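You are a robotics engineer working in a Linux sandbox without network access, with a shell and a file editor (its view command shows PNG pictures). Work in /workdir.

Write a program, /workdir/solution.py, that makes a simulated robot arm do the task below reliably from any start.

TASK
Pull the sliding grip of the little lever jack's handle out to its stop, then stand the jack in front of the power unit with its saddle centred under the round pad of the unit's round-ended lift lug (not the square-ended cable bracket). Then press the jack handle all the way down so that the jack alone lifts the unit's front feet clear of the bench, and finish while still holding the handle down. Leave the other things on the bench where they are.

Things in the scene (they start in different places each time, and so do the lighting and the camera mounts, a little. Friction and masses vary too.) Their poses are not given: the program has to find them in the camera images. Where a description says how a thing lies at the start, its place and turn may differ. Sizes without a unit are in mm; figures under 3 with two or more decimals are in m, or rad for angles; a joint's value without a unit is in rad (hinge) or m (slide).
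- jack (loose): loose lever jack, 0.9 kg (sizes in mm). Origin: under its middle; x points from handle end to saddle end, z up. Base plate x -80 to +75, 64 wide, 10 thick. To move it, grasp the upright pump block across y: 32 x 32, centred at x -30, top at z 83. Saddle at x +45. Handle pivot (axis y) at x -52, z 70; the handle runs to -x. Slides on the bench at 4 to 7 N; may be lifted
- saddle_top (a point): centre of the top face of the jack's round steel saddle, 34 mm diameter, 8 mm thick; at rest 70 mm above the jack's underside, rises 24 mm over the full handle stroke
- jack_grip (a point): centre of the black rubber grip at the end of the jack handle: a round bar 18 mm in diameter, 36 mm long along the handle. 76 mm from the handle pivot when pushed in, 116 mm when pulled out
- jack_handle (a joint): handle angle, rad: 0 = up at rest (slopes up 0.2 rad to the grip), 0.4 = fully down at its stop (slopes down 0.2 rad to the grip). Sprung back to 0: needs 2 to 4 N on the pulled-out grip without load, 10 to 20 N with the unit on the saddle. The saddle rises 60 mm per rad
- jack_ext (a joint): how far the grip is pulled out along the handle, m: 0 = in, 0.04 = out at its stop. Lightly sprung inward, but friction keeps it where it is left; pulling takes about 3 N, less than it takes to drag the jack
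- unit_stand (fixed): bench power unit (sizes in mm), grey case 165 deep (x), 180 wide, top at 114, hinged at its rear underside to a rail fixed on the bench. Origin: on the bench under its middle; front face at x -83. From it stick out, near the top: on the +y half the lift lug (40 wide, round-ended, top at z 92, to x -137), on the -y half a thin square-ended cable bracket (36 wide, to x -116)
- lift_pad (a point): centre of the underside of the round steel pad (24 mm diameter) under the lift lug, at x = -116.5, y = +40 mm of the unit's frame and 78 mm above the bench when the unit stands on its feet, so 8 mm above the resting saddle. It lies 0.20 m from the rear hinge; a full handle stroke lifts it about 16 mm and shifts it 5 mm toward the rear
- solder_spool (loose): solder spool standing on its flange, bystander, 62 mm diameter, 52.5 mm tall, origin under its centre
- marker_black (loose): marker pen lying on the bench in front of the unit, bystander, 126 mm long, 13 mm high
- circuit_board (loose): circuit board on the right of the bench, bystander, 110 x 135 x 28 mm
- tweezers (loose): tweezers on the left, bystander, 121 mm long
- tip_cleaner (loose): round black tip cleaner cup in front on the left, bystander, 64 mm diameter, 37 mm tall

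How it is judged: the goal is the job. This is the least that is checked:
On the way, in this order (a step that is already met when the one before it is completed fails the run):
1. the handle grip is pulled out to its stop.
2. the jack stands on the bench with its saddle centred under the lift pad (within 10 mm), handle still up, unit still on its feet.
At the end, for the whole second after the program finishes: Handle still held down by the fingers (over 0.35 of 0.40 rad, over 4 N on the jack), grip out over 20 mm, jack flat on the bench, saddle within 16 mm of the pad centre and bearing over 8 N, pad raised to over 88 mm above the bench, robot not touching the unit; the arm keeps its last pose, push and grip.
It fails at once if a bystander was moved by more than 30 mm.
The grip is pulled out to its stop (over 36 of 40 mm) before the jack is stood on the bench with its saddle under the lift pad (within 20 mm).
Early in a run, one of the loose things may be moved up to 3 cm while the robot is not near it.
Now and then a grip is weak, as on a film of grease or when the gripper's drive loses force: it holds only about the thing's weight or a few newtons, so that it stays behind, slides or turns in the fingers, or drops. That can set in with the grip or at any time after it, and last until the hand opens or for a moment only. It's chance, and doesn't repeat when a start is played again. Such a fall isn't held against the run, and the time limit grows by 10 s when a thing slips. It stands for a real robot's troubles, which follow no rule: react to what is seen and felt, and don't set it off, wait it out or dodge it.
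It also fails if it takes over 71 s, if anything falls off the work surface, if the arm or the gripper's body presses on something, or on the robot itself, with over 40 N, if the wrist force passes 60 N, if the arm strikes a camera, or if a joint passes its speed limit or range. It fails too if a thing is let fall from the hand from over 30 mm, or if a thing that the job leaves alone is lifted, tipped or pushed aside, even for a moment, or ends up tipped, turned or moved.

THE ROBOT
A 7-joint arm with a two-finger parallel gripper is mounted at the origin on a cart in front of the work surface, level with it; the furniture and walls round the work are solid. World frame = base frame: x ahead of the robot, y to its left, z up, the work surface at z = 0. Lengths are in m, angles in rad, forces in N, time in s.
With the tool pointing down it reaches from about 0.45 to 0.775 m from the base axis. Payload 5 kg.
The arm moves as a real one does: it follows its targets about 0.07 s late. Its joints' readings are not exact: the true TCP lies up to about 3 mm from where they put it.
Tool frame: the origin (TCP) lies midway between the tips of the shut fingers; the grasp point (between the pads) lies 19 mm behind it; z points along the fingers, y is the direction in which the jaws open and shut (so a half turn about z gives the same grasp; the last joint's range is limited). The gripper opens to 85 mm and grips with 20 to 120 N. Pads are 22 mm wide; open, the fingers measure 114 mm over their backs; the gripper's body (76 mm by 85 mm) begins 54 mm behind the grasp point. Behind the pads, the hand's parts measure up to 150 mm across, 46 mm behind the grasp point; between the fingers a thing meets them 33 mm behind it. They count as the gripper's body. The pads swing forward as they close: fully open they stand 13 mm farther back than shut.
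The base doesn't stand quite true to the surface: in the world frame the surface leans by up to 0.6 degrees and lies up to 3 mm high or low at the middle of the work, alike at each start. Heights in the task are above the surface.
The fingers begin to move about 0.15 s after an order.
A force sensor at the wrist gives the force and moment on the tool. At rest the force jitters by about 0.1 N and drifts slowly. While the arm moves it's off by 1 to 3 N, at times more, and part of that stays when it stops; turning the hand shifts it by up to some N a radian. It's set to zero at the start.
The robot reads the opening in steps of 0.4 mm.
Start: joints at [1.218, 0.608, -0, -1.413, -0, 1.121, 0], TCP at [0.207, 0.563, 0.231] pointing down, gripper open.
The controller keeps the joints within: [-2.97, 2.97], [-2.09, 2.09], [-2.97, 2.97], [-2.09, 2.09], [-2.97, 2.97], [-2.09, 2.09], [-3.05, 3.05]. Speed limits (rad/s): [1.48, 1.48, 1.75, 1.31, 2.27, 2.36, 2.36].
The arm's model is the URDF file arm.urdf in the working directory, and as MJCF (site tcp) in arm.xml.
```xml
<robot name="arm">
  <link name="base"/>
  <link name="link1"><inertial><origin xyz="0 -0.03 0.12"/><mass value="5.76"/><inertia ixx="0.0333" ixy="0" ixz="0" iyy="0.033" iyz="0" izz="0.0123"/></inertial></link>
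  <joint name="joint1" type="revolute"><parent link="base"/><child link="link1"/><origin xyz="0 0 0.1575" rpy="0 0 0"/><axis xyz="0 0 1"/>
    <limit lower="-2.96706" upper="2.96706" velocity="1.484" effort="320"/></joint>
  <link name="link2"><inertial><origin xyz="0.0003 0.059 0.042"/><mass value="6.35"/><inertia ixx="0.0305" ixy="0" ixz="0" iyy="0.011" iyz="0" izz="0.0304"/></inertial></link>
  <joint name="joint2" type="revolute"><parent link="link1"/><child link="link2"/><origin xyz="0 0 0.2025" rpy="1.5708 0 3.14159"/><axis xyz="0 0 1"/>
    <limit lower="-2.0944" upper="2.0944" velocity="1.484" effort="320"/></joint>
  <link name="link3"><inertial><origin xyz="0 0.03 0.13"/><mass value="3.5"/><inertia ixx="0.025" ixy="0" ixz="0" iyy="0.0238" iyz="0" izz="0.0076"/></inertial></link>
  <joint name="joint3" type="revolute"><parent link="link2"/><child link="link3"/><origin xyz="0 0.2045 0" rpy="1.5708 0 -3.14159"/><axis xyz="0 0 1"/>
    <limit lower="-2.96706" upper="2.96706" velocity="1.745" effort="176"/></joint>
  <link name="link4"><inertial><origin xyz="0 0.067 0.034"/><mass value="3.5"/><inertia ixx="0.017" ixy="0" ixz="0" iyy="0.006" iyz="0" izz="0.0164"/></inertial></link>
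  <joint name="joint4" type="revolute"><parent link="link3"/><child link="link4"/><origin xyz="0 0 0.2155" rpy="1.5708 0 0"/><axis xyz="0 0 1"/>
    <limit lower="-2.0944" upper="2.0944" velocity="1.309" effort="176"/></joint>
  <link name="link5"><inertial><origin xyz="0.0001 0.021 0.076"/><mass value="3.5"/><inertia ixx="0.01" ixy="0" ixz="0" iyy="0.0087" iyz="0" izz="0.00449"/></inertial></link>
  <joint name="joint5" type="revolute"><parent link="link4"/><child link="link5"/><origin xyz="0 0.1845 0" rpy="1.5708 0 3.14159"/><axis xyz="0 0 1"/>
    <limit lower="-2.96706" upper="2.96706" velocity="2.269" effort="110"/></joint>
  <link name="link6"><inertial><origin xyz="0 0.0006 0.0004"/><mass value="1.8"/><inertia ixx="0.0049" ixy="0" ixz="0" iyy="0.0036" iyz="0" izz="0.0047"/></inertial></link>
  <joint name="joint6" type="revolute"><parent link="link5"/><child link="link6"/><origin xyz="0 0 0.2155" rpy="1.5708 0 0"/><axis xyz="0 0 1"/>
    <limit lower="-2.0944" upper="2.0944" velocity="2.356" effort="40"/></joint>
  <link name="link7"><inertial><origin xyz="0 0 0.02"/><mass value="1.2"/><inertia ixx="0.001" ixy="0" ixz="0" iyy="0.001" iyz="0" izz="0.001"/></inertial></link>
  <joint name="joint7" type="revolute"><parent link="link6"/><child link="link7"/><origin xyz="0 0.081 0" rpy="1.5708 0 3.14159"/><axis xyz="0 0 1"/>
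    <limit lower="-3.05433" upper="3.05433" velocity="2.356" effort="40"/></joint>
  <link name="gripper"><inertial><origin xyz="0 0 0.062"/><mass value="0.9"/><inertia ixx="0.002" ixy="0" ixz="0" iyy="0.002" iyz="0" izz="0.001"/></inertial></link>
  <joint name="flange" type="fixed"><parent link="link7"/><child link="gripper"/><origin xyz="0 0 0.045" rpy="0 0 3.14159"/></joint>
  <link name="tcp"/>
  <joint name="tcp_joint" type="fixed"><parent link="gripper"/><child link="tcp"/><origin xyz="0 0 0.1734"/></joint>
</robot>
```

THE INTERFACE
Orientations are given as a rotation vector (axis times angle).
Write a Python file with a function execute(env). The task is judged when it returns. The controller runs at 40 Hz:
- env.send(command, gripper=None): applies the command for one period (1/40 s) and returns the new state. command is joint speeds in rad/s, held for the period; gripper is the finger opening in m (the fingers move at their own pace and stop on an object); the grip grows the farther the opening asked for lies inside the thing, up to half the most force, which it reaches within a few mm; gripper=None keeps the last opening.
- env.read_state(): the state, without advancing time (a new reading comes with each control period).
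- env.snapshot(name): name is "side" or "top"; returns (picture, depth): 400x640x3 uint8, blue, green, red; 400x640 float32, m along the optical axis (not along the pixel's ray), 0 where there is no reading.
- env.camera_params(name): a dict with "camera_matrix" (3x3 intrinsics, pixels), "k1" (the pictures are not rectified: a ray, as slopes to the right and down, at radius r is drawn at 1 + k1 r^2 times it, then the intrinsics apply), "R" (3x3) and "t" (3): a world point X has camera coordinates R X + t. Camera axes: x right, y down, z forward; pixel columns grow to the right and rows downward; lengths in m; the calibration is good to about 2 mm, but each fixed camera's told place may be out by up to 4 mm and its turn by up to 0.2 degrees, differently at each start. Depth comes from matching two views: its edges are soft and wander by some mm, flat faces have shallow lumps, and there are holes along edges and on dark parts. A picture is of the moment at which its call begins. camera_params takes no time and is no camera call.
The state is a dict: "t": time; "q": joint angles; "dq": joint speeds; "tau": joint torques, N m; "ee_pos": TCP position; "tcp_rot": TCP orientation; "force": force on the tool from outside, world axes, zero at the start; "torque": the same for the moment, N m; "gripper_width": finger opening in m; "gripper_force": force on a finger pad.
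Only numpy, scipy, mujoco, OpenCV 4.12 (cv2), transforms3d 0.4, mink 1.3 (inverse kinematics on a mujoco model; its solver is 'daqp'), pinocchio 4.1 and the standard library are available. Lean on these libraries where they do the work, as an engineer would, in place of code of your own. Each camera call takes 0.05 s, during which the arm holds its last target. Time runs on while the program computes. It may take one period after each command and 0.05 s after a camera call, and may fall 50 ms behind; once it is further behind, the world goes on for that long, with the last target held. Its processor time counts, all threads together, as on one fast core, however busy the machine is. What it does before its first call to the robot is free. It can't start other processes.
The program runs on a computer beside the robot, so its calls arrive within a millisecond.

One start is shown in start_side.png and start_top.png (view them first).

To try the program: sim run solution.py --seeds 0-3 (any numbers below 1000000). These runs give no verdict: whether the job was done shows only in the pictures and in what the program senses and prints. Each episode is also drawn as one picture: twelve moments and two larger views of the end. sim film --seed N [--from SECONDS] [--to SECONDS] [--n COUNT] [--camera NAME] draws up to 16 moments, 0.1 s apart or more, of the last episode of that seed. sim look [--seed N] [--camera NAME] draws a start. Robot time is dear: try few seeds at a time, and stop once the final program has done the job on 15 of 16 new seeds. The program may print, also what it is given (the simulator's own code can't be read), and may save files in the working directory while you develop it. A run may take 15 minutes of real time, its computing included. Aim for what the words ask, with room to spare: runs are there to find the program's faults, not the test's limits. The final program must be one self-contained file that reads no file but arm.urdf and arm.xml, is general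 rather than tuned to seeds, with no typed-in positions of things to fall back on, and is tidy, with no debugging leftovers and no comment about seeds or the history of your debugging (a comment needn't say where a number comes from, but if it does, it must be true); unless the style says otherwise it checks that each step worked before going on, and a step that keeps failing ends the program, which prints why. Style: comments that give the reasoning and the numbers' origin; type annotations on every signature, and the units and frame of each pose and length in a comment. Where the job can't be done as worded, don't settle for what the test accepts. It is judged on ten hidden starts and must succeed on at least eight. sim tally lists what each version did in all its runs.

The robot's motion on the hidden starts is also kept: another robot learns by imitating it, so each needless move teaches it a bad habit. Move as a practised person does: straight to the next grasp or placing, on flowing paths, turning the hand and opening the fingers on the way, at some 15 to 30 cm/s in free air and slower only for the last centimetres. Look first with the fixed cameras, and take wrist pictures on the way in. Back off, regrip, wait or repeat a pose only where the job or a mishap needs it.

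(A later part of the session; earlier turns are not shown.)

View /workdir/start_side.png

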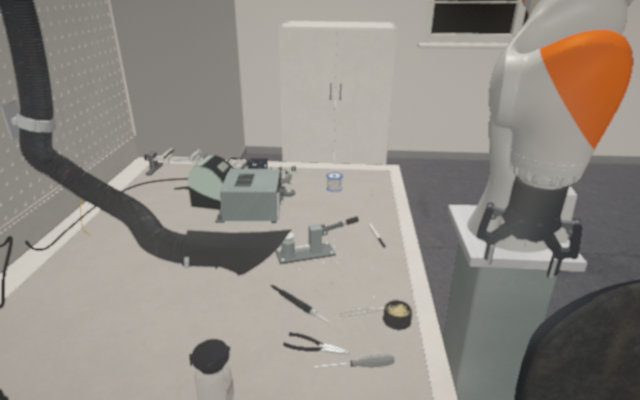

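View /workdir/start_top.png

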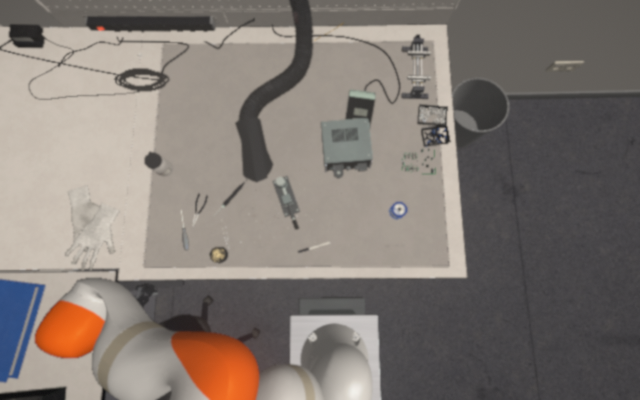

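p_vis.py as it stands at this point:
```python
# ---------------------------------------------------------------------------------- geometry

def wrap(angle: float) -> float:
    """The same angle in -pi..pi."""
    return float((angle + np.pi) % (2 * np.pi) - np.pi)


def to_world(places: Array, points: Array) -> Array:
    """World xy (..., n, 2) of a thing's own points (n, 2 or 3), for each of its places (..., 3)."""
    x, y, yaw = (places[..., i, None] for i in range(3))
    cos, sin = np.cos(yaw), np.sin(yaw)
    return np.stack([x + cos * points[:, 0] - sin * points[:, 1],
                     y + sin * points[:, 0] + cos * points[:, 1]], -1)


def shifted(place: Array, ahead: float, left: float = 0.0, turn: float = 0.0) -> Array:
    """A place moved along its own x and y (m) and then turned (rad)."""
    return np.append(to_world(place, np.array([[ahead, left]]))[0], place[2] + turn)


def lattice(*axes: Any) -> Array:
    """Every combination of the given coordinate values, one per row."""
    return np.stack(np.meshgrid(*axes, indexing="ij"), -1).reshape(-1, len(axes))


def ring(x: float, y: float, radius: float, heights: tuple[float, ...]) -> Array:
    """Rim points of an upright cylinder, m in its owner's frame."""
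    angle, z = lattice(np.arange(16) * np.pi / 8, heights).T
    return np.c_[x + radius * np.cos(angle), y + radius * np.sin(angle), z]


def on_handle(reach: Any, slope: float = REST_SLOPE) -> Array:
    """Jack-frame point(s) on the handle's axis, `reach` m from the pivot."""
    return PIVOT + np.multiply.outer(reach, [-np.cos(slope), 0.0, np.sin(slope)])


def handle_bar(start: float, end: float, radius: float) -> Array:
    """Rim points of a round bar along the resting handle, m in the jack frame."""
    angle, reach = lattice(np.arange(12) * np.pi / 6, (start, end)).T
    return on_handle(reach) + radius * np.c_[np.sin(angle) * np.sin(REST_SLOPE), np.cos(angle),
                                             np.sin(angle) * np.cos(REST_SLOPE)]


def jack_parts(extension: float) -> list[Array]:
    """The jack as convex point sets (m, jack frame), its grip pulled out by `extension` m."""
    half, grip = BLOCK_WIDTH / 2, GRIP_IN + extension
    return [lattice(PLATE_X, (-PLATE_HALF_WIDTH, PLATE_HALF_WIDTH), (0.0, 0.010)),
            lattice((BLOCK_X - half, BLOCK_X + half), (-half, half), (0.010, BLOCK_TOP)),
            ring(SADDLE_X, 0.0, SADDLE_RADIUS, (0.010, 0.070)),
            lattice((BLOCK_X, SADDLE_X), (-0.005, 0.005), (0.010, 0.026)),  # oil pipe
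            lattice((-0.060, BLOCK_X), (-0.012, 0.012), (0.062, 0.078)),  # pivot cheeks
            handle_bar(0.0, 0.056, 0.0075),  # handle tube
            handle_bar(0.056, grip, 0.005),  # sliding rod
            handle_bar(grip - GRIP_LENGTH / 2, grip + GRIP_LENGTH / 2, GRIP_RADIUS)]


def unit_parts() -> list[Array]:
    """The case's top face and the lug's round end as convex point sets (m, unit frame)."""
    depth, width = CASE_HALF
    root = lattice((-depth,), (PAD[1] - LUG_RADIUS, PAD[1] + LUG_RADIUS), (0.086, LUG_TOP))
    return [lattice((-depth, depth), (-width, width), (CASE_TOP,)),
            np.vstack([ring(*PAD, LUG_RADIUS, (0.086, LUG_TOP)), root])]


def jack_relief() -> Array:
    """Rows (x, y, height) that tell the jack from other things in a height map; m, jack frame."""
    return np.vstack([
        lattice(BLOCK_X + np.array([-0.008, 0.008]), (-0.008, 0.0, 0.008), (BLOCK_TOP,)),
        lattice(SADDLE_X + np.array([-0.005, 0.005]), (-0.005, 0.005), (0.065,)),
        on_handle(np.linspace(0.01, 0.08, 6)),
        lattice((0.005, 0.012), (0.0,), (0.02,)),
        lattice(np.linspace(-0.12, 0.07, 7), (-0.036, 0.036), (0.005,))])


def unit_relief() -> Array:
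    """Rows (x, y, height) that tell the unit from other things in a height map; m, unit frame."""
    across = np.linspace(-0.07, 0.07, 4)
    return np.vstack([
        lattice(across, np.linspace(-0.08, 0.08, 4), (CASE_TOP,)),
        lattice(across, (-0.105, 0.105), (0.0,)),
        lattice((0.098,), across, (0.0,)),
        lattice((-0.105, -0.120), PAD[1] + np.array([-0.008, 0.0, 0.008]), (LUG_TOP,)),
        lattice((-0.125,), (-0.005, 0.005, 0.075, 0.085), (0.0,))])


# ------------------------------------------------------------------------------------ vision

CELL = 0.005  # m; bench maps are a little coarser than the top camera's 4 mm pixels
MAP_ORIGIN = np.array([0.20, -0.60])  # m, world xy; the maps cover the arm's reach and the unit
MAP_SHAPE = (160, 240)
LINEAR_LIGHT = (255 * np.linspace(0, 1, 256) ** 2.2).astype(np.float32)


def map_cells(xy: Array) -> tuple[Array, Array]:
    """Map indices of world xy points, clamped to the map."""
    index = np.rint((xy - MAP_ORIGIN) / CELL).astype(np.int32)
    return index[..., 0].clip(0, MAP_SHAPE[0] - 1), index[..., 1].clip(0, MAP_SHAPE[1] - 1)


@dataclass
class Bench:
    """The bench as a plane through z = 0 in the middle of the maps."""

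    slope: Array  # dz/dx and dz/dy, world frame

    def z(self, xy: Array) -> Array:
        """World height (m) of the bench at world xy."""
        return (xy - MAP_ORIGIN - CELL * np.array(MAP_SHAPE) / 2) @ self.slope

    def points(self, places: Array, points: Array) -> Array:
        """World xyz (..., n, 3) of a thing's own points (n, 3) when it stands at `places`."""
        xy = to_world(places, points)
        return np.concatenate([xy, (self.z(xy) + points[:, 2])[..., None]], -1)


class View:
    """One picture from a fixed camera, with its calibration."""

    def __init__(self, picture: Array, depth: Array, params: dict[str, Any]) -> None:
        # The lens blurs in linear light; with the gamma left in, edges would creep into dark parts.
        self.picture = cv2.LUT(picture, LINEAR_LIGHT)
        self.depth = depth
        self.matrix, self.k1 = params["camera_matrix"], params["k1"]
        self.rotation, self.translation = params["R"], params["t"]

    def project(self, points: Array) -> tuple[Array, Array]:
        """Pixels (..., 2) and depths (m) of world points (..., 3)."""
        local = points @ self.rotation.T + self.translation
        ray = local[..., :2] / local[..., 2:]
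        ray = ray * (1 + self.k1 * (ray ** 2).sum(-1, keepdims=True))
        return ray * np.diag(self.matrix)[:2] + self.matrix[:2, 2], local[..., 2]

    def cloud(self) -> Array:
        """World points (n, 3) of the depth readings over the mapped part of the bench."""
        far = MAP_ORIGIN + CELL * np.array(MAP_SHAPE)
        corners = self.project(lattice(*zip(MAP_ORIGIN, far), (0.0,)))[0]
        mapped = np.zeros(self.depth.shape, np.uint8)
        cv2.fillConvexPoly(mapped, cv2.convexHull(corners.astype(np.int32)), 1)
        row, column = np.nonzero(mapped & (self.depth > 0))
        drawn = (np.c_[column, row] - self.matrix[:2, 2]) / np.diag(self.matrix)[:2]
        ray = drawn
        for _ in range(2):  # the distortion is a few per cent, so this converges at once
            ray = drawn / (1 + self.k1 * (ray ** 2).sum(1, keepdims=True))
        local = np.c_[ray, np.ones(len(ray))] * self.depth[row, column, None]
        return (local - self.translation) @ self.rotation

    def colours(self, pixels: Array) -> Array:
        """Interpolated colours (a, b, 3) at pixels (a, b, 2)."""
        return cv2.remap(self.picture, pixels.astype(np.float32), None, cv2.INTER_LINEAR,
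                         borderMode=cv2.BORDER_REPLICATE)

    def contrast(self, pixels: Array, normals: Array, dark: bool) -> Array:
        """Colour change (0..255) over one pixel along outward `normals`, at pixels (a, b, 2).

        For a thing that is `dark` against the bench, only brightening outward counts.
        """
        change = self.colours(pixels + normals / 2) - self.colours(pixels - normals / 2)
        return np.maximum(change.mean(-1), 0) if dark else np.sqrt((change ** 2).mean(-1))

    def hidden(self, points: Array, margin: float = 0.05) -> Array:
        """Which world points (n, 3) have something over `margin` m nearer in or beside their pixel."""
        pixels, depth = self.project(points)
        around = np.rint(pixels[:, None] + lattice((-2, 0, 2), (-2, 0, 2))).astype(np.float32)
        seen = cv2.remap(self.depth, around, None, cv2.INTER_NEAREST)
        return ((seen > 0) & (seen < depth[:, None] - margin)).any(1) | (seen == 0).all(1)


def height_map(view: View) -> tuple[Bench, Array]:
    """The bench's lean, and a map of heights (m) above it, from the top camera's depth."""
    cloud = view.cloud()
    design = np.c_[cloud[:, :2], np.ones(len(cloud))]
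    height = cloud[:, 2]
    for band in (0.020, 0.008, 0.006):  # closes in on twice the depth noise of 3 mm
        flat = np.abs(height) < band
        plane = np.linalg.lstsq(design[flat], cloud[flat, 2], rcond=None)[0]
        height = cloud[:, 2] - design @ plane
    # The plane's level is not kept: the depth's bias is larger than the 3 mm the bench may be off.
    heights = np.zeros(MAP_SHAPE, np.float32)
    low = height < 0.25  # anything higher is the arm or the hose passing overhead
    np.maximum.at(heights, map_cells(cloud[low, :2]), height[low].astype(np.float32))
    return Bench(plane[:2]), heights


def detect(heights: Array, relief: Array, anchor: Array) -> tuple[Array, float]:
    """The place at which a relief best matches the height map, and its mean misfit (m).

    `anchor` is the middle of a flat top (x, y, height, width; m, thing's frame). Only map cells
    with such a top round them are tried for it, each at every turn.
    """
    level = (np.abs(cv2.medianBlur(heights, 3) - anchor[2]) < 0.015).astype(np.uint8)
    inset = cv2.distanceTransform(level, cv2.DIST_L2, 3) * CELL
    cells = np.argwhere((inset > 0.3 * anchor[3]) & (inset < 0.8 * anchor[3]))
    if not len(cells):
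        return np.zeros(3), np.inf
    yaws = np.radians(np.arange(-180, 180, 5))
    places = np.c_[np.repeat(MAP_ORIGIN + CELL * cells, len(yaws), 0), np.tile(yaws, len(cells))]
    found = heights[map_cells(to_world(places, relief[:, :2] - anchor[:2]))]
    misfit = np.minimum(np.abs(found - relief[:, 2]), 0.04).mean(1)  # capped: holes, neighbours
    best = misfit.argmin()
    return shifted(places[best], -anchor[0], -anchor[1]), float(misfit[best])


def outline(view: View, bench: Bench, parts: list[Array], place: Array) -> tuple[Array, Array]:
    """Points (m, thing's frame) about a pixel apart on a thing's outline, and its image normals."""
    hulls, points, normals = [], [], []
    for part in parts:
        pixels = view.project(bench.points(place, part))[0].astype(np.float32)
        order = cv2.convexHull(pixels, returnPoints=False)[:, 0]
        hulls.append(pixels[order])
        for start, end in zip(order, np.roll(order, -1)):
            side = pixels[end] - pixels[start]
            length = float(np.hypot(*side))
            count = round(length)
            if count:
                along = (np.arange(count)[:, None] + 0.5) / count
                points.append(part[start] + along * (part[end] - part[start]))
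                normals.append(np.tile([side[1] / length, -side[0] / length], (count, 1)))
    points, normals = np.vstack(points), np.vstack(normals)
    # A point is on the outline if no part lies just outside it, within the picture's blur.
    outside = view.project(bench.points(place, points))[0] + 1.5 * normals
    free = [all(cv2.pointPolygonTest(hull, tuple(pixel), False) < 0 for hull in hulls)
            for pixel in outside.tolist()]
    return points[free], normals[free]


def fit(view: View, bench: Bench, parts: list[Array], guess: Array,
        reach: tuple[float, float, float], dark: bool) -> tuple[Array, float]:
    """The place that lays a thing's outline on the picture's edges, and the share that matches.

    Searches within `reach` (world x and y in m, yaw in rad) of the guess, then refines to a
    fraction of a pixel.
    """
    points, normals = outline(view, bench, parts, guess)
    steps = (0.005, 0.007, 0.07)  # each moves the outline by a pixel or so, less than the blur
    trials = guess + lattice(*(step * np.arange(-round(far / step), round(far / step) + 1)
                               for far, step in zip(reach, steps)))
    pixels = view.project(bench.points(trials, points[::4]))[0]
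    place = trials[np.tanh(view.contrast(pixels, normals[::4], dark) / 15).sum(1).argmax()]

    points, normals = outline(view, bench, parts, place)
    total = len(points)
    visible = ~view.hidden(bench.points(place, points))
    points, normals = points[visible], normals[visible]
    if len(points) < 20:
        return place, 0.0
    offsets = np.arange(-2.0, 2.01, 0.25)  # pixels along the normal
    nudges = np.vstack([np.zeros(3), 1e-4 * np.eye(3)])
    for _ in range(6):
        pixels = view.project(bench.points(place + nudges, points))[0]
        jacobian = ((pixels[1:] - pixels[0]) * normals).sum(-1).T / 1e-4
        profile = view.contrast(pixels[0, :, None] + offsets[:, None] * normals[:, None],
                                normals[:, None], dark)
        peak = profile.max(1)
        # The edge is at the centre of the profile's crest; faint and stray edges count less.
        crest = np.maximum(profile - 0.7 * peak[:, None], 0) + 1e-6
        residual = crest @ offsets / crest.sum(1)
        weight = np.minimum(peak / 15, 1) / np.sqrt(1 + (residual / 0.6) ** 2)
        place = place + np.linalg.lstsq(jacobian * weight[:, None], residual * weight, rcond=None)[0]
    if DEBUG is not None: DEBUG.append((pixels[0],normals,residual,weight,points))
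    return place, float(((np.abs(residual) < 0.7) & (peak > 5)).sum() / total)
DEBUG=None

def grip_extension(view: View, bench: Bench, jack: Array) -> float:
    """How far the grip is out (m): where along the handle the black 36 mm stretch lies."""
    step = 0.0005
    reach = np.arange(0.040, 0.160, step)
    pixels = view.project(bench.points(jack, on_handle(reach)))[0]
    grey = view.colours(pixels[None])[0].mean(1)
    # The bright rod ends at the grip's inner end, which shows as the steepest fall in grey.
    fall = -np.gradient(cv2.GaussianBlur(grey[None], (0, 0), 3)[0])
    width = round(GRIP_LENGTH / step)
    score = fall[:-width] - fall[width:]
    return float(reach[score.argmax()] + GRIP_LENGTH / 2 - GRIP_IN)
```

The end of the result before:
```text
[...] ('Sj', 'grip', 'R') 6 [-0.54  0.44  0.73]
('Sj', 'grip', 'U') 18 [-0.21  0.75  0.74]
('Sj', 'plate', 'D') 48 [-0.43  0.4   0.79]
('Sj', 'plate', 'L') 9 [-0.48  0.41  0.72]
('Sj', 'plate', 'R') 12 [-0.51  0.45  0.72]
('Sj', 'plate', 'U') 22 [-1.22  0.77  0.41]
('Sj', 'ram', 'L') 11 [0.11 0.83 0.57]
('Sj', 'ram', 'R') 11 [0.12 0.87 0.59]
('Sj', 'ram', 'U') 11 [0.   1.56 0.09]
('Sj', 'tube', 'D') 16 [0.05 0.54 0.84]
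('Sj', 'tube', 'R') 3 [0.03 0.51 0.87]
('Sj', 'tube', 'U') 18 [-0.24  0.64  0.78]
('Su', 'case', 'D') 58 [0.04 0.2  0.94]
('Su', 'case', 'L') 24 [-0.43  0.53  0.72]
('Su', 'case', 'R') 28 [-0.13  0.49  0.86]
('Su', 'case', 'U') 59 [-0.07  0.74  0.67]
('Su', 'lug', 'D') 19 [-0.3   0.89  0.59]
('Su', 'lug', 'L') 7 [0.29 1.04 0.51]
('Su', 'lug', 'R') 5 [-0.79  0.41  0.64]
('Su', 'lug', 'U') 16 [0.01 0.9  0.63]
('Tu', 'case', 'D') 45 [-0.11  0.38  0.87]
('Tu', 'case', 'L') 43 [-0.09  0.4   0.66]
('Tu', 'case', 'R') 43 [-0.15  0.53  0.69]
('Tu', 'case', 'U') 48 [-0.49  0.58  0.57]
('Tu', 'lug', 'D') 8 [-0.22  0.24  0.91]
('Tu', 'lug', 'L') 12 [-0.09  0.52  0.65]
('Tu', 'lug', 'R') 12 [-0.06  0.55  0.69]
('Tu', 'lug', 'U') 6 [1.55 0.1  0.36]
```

```bash
cd /workdir; python3 - <<'E'
s=open("p_vis.py").read()
a=s.index("def jack_parts");b=s.index("def jack_relief")
s=s[:a]+'''@dataclass
class Shape:
    """How a thing looks, as convex point sets (m, its own frame)."""

    parts: list[Array]  # their joint outline is matched to the picture
    screens: list[Array]  # too pale or small to match, but they hide the outline behind them
    dark: bool  # darker than the bench under any lighting


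def jack_shape(extension: float) -> Shape:
    """The jack with its grip `extension` m out. Sizes the task omits are read off the pictures."""
    half, grip = BLOCK_WIDTH / 2, GRIP_IN + extension
    block = ((BLOCK_X - half, BLOCK_X + half), (-half, half))
    return Shape(
        parts=[lattice(PLATE_X, (-PLATE_HALF_WIDTH, PLATE_HALF_WIDTH), (0.0, 0.010)),
               lattice(*block, (0.010, 0.065)),
               ring(SADDLE_X, 0.0, SADDLE_RADIUS, (0.010, 0.040)),  # ram
               handle_bar(0.0, 0.045, 0.0075),  # handle tube
               handle_bar(grip - GRIP_LENGTH / 2, grip + GRIP_LENGTH / 2, GRIP_RADIUS)],
        screens=[lattice(*block, (0.065, BLOCK_TOP)),
                 ring(SADDLE_X, 0.0, SADDLE_RADIUS, (0.040, 0.070)),
                 lattice((BLOCK_X, SADDLE_X), (-0.006, 0.006), (0.010, 0.030)),  # oil pipe
                 lattice((-0.062, BLOCK_X), (-half, half), (0.058, 0.080)),  # pivot cheeks
                 handle_bar(0.045, grip - GRIP_LENGTH / 2, 0.006)],  # sliding rod
        dark=True)


def unit_shape() -> Shape:
    """The case's top face and the round-ended lug, which is about 6 mm thick in the pictures."""
    depth, width = CASE_HALF
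    lug = (LUG_TOP - 0.006, LUG_TOP)
    root = lattice((-depth - 0.012,), (PAD[1] - LUG_RADIUS, PAD[1] + LUG_RADIUS), lug)
    return Shape(parts=[lattice((-depth, depth), (-width, width), (CASE_TOP,)),
                        np.vstack([ring(*PAD, LUG_RADIUS, lug), root])],
                 screens=[root + offset for offset in ([0.004, 0, 0],)], dark=False)


'''+s[b:]
s=s.replace("""    root = lattice((-depth - 0.012,), (PAD[1] - LUG_RADIUS, PAD[1] + LUG_RADIUS), lug)
""","""    root = lattice((-depth - 0.012, -depth), (PAD[1] - LUG_RADIUS, PAD[1] + LUG_RADIUS), lug)
""").replace("[root + offset for offset in ([0.004, 0, 0],)]","[root]")
s=s.replace("parts: list[Array], place","shape: Shape, place").replace("parts: list[Array], guess","shape: Shape, guess").replace(", dark: bool) -> tuple[Array, float]",") -> tuple[Array, float]")
s=s.replace("bench, parts,","bench, shape,").replace(", dark) / 15",", shape.dark) / 15").replace("normals[:, None], dark)","normals[:, None], shape.dark)")
s=s.replace("    for part in parts:\n","    for index, part in enumerate(shape.parts + shape.screens):\n").replace("        hulls.append(pixels[order])\n","        hulls.append(pixels[order])\n        if index >= len(shape.parts):\n            continue\n")
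s=s.replace("""    for _ in range(6):
        pixels = view.project(bench.points(place + nudges, points))[0]
        jacobian = ((pixels[1:] - pixels[0]) * normals).sum(-1).T / 1e-4
""","""    swell = 0.0  # pixels; glare eats into dark things all round, which must not shift the fit
    for _ in range(6):
        pixels = view.project(bench.points(place + nudges, points))[0] + swell * normals
        jacobian = np.c_[((pixels[1:] - pixels[0]) * normals).sum(-1).T / 1e-4, np.ones(len(points))]
""").replace("""        place = place + np.linalg.lstsq(jacobian * weight[:, None], residual * weight, rcond=None)[0]
""","""        step = np.linalg.lstsq(jacobian * weight[:, None], residual * weight, rcond=None)[0]
        place, swell = place + step[:3], float(np.clip(swell + step[3], -0.8, 0.3))
""")
open("p_vis.py","w").write(s)
for t in ("t1.py","t2.py"):
    s=open(t).read()
    s=s.replace("_parts","_shape").replace("),True)","))").replace("),False)","))")
    open(t,"w").write(s)
E
cat p_head.py p_vis.py > vis.py; export OMP_NUM_THREADS=1 OPENBLAS_NUM_THREADS=1; python3 t1.py; python3 t2.py
```

```text
J [ 605.5 -217.3   31.5] pad [595.1  37.  171. ] mis [4.4 3.2] coarse [ 4.4 -0.1 55.8] [ 3.3 -2.4  3.5] q [71.5 92.4 71.3 86. ]
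     side-top J [  2.8  -6.7 -24.9] pad [3.6 3.  2.2] ext [6.  6.5] slope [-2.9  7.2] ms [ 23.3 134.4  21.    7.9  17.8]
J [ 537.5 -321.8  143.4] pad [ 669.5   32.4 -229.4] mis [4.4 5. ] coarse [-3.   2.  31.1] [ -3.8  -1.9 -32.4] q [77.1 66.4 81.1 77.6]
     side-top J [-2.9 21.1 -8. ] pad [-8.9 27.8 16. ] ext [3.  1.5] slope [-3.   5.3] ms [20.8 54.1 20.4  9.  17.7]
J [ 595.9 -158.2  -63.9] pad [ 625.5   33.1 -149.4] mis [5.6 3.6] coarse [-0.9  3.2 63.9] [ -4.8  -1.2 -25.1] q [74.6 77.1 67.9 67. ]
     side-top J [  3.3  20.  -31.3] pad [-1.7 29.7 -5.7] ext [7.  5.5] slope [-1.8  6.3] ms [17.9 42.7 20.   8.  18.1]
J [ 529.9 -189.4  308. ] pad [618.4  97.2 -85.2] mis [3.5 3.7] coarse [ -0.9  -2.8 -46.2] [-11.   -2.4  -2.1] q [70.3 66.2 87.2 84.8]
     side-top J [  0.1  -1.7 -16.1] pad [-1.7  4.6  4.8] ext [ 8.5 11. ] slope [-4.3  2.4] ms [17.9 23.7 20.3  8.3 17.9]
J [ 601.5 -139.5    5.4] pad [ 674.7   59.2 -189.2] mis [5.6 5.5] coarse [-1.5 -0.5 -5.4] [ 3.4  2.  14.7] q [83.7 89.6 93.2 74.4]
     side-top J [  8.1   1.  -11.1] pad [ 5.  10.2  4.4] ext [8.  8.5] slope [-3.6  5.4] ms [18.9 23.6 20.5  8.2 18.4]
J [ 581.4  126.  -546. ] pad [ 666.3   79.1 -101.8] mis [4.6 5.1] coarse [-10.4   4.   22.4] [-8.1 -2.5 14.5] q [86.9 85.3 80.8 88.3]
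     side-top J [ 0.6  5.6 -7.8] pad [-0.6 15.1  8.2] ext [3.5 6. ] slope [-1.7  4.7] ms [18.  23.5 20.2  8.8 21. ]
J [ 508.7 -392.  -178.7] pad [558.2  98.9 -94.4] mis [5.1 3.9] coarse [-4.2 -3.2  4.1] [ -0.4  -3.1 -80.1] q [81.3 95.8 65.7 82.9]
     side-top J [ 0.5 11.2  0.7] pad [ 0.3 17.   3.5] ext [2.5 1.5] slope [-0.9  3.7] ms [19.3 40.1 20.8  8.4 16.9]
J [495.1 270.4  14.2] pad [610.6 123.1 205.4] mis [5.1 3.8] coarse [ -5.1  -0.4 -14.2] [  2.2   2.3 -30.9] q [74.  90.8 81.4 85. ]
     side-top J [  1.    3.5 -18.8] pad [-1.1 11.1 -3.5] ext [8.5 8.5] slope [-1.   4.1] ms [18.7 74.1 20.6  8.4 23.3]
J [ 530.6  146.5 -304.1] pad [582.3 -14.1 -56.5] mis [2.9 4.1] coarse [ 3.4  0.7 42.3] [-1.3  0.6 56.5] q [83.3 94.2 84.7 72.7]
     side-top J [ 0.2  1.5 -8.4] pad [-0.1  7.  -7. ] ext [2.5 2.5] slope [-3.9  3.6] ms [18.4 37.7 20.6  8.  21.5]
J [537.8 312.6 343.2] pad [666.1  -1.6 119.8] mis [4.1 4.4] coarse [0.4 2.7 5.8] [-1.6 -2.7 54.7] q [82.  82.6 86.6 69.2]
     side-top J [-1.1  8.1 -4.4] pad [-5.4 19.6 19.6] ext [7.5 9. ] slope [-0.4  4.2] ms [17.9 44.5 21.3  8.5 23.7]
('Sj', 'block', 'L') 10 [0.19 0.34 0.87]
('Sj', 'block', 'R') 6 [0.11 0.27 0.92]
('Sj', 'block', 'U') 0 [-0.2   0.01  0.95]
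('Sj', 'grip', 'D') 11 [0.09 0.22 0.94]
('Sj', 'grip', 'L') 2 [-0.36  0.42  0.78]
('Sj', 'grip', 'R') 5 [-0.15  0.38  0.87]
('Sj', 'grip', 'U') 11 [0.16 0.42 0.88]
('Sj', 'plate', 'D') 48 [-0.1   0.24  0.93]
('Sj', 'plate', 'L') 9 [-0.16  0.35  0.89]
('Sj', 'plate', 'R') 12 [-0.03  0.25  0.92]
('Sj', 'plate', 'U') 16 [-0.59  0.92  0.57]
('Sj', 'ram', 'L') 4 [0.66 0.3  0.7 ]
('Sj', 'ram', 'R') 3 [0.75 0.4  0.61]
('Sj', 'ram', 'U') 0 [0.72 0.32 0.62]
('Sj', 'tube', 'D') 10 [0.42 0.35 0.79]
('Sj', 'tube', 'R') 1 [1.93 1.01 0.28]
('Sj', 'tube', 'U') 10 [0.05 0.24 0.94]
('Su', 'case', 'D') 58 [0.1  0.21 0.94]
('Su', 'case', 'L') 24 [-0.28  0.5   0.78]
('Su', 'case', 'R') 28 [-0.07  0.49  0.87]
('Su', 'case', 'U') 59 [0.07 0.67 0.69]
('Su', 'lug', 'D') 19 [-0.28  0.89  0.6 ]
('Su', 'lug', 'L') 7 [0.39 0.96 0.52]
('Su', 'lug', 'R') 5 [-0.6   0.42  0.68]
('Su', 'lug', 'U') 16 [0.13 0.94 0.59]
('Tj', 'block', 'L') 1 [1.44 0.19 0.38]
('Tj', 'block', 'R') 1 [1.02 0.24 0.4 ]
('Tj', 'grip', 'D') 4 [-0.37  0.31  0.84]
('Tj', 'grip', 'L') 9 [-0.02  0.19  0.96]
('Tj', 'grip', 'R') 10 [-0.02  0.19  0.96]
('Tj', 'grip', 'U') 2 [-0.59  0.29  0.69]
('Tj', 'plate', 'D') 9 [0.05 0.21 0.95]
('Tj', 'plate', 'L') 36 [-0.02  0.24  0.93]
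('Tj', 'plate', 'R') 29 [-0.03  0.25  0.93]
('Tj', 'plate', 'U') 11 [0.08 0.42 0.78]
('Tj', 'ram', 'U') 0 [-1.96  0.04  0.01]
('Tj', 'tube', 'D') 1 [1.51 0.5  0.42]
('Tj', 'tube', 'L') 2 [0.19 0.24 0.91]
('Tj', 'tube', 'R') 3 [0.3  0.31 0.81]
('Tu', 'case', 'D') 45 [-0.04  0.34  0.9 ]
('Tu', 'case', 'L') 43 [0.1  0.36 0.68]
('Tu', 'case', 'R') 43 [0.06 0.48 0.71]
('Tu', 'case', 'U') 48 [-0.2   0.58  0.66]
('Tu', 'lug', 'D') 8 [-0.06  0.17  0.96]
('Tu', 'lug', 'L') 12 [0.05 0.5  0.67]
('Tu', 'lug', 'R') 12 [0.05 0.53 0.69]
('Tu', 'lug', 'U') 6 [1.7  0.16 0.34]
```

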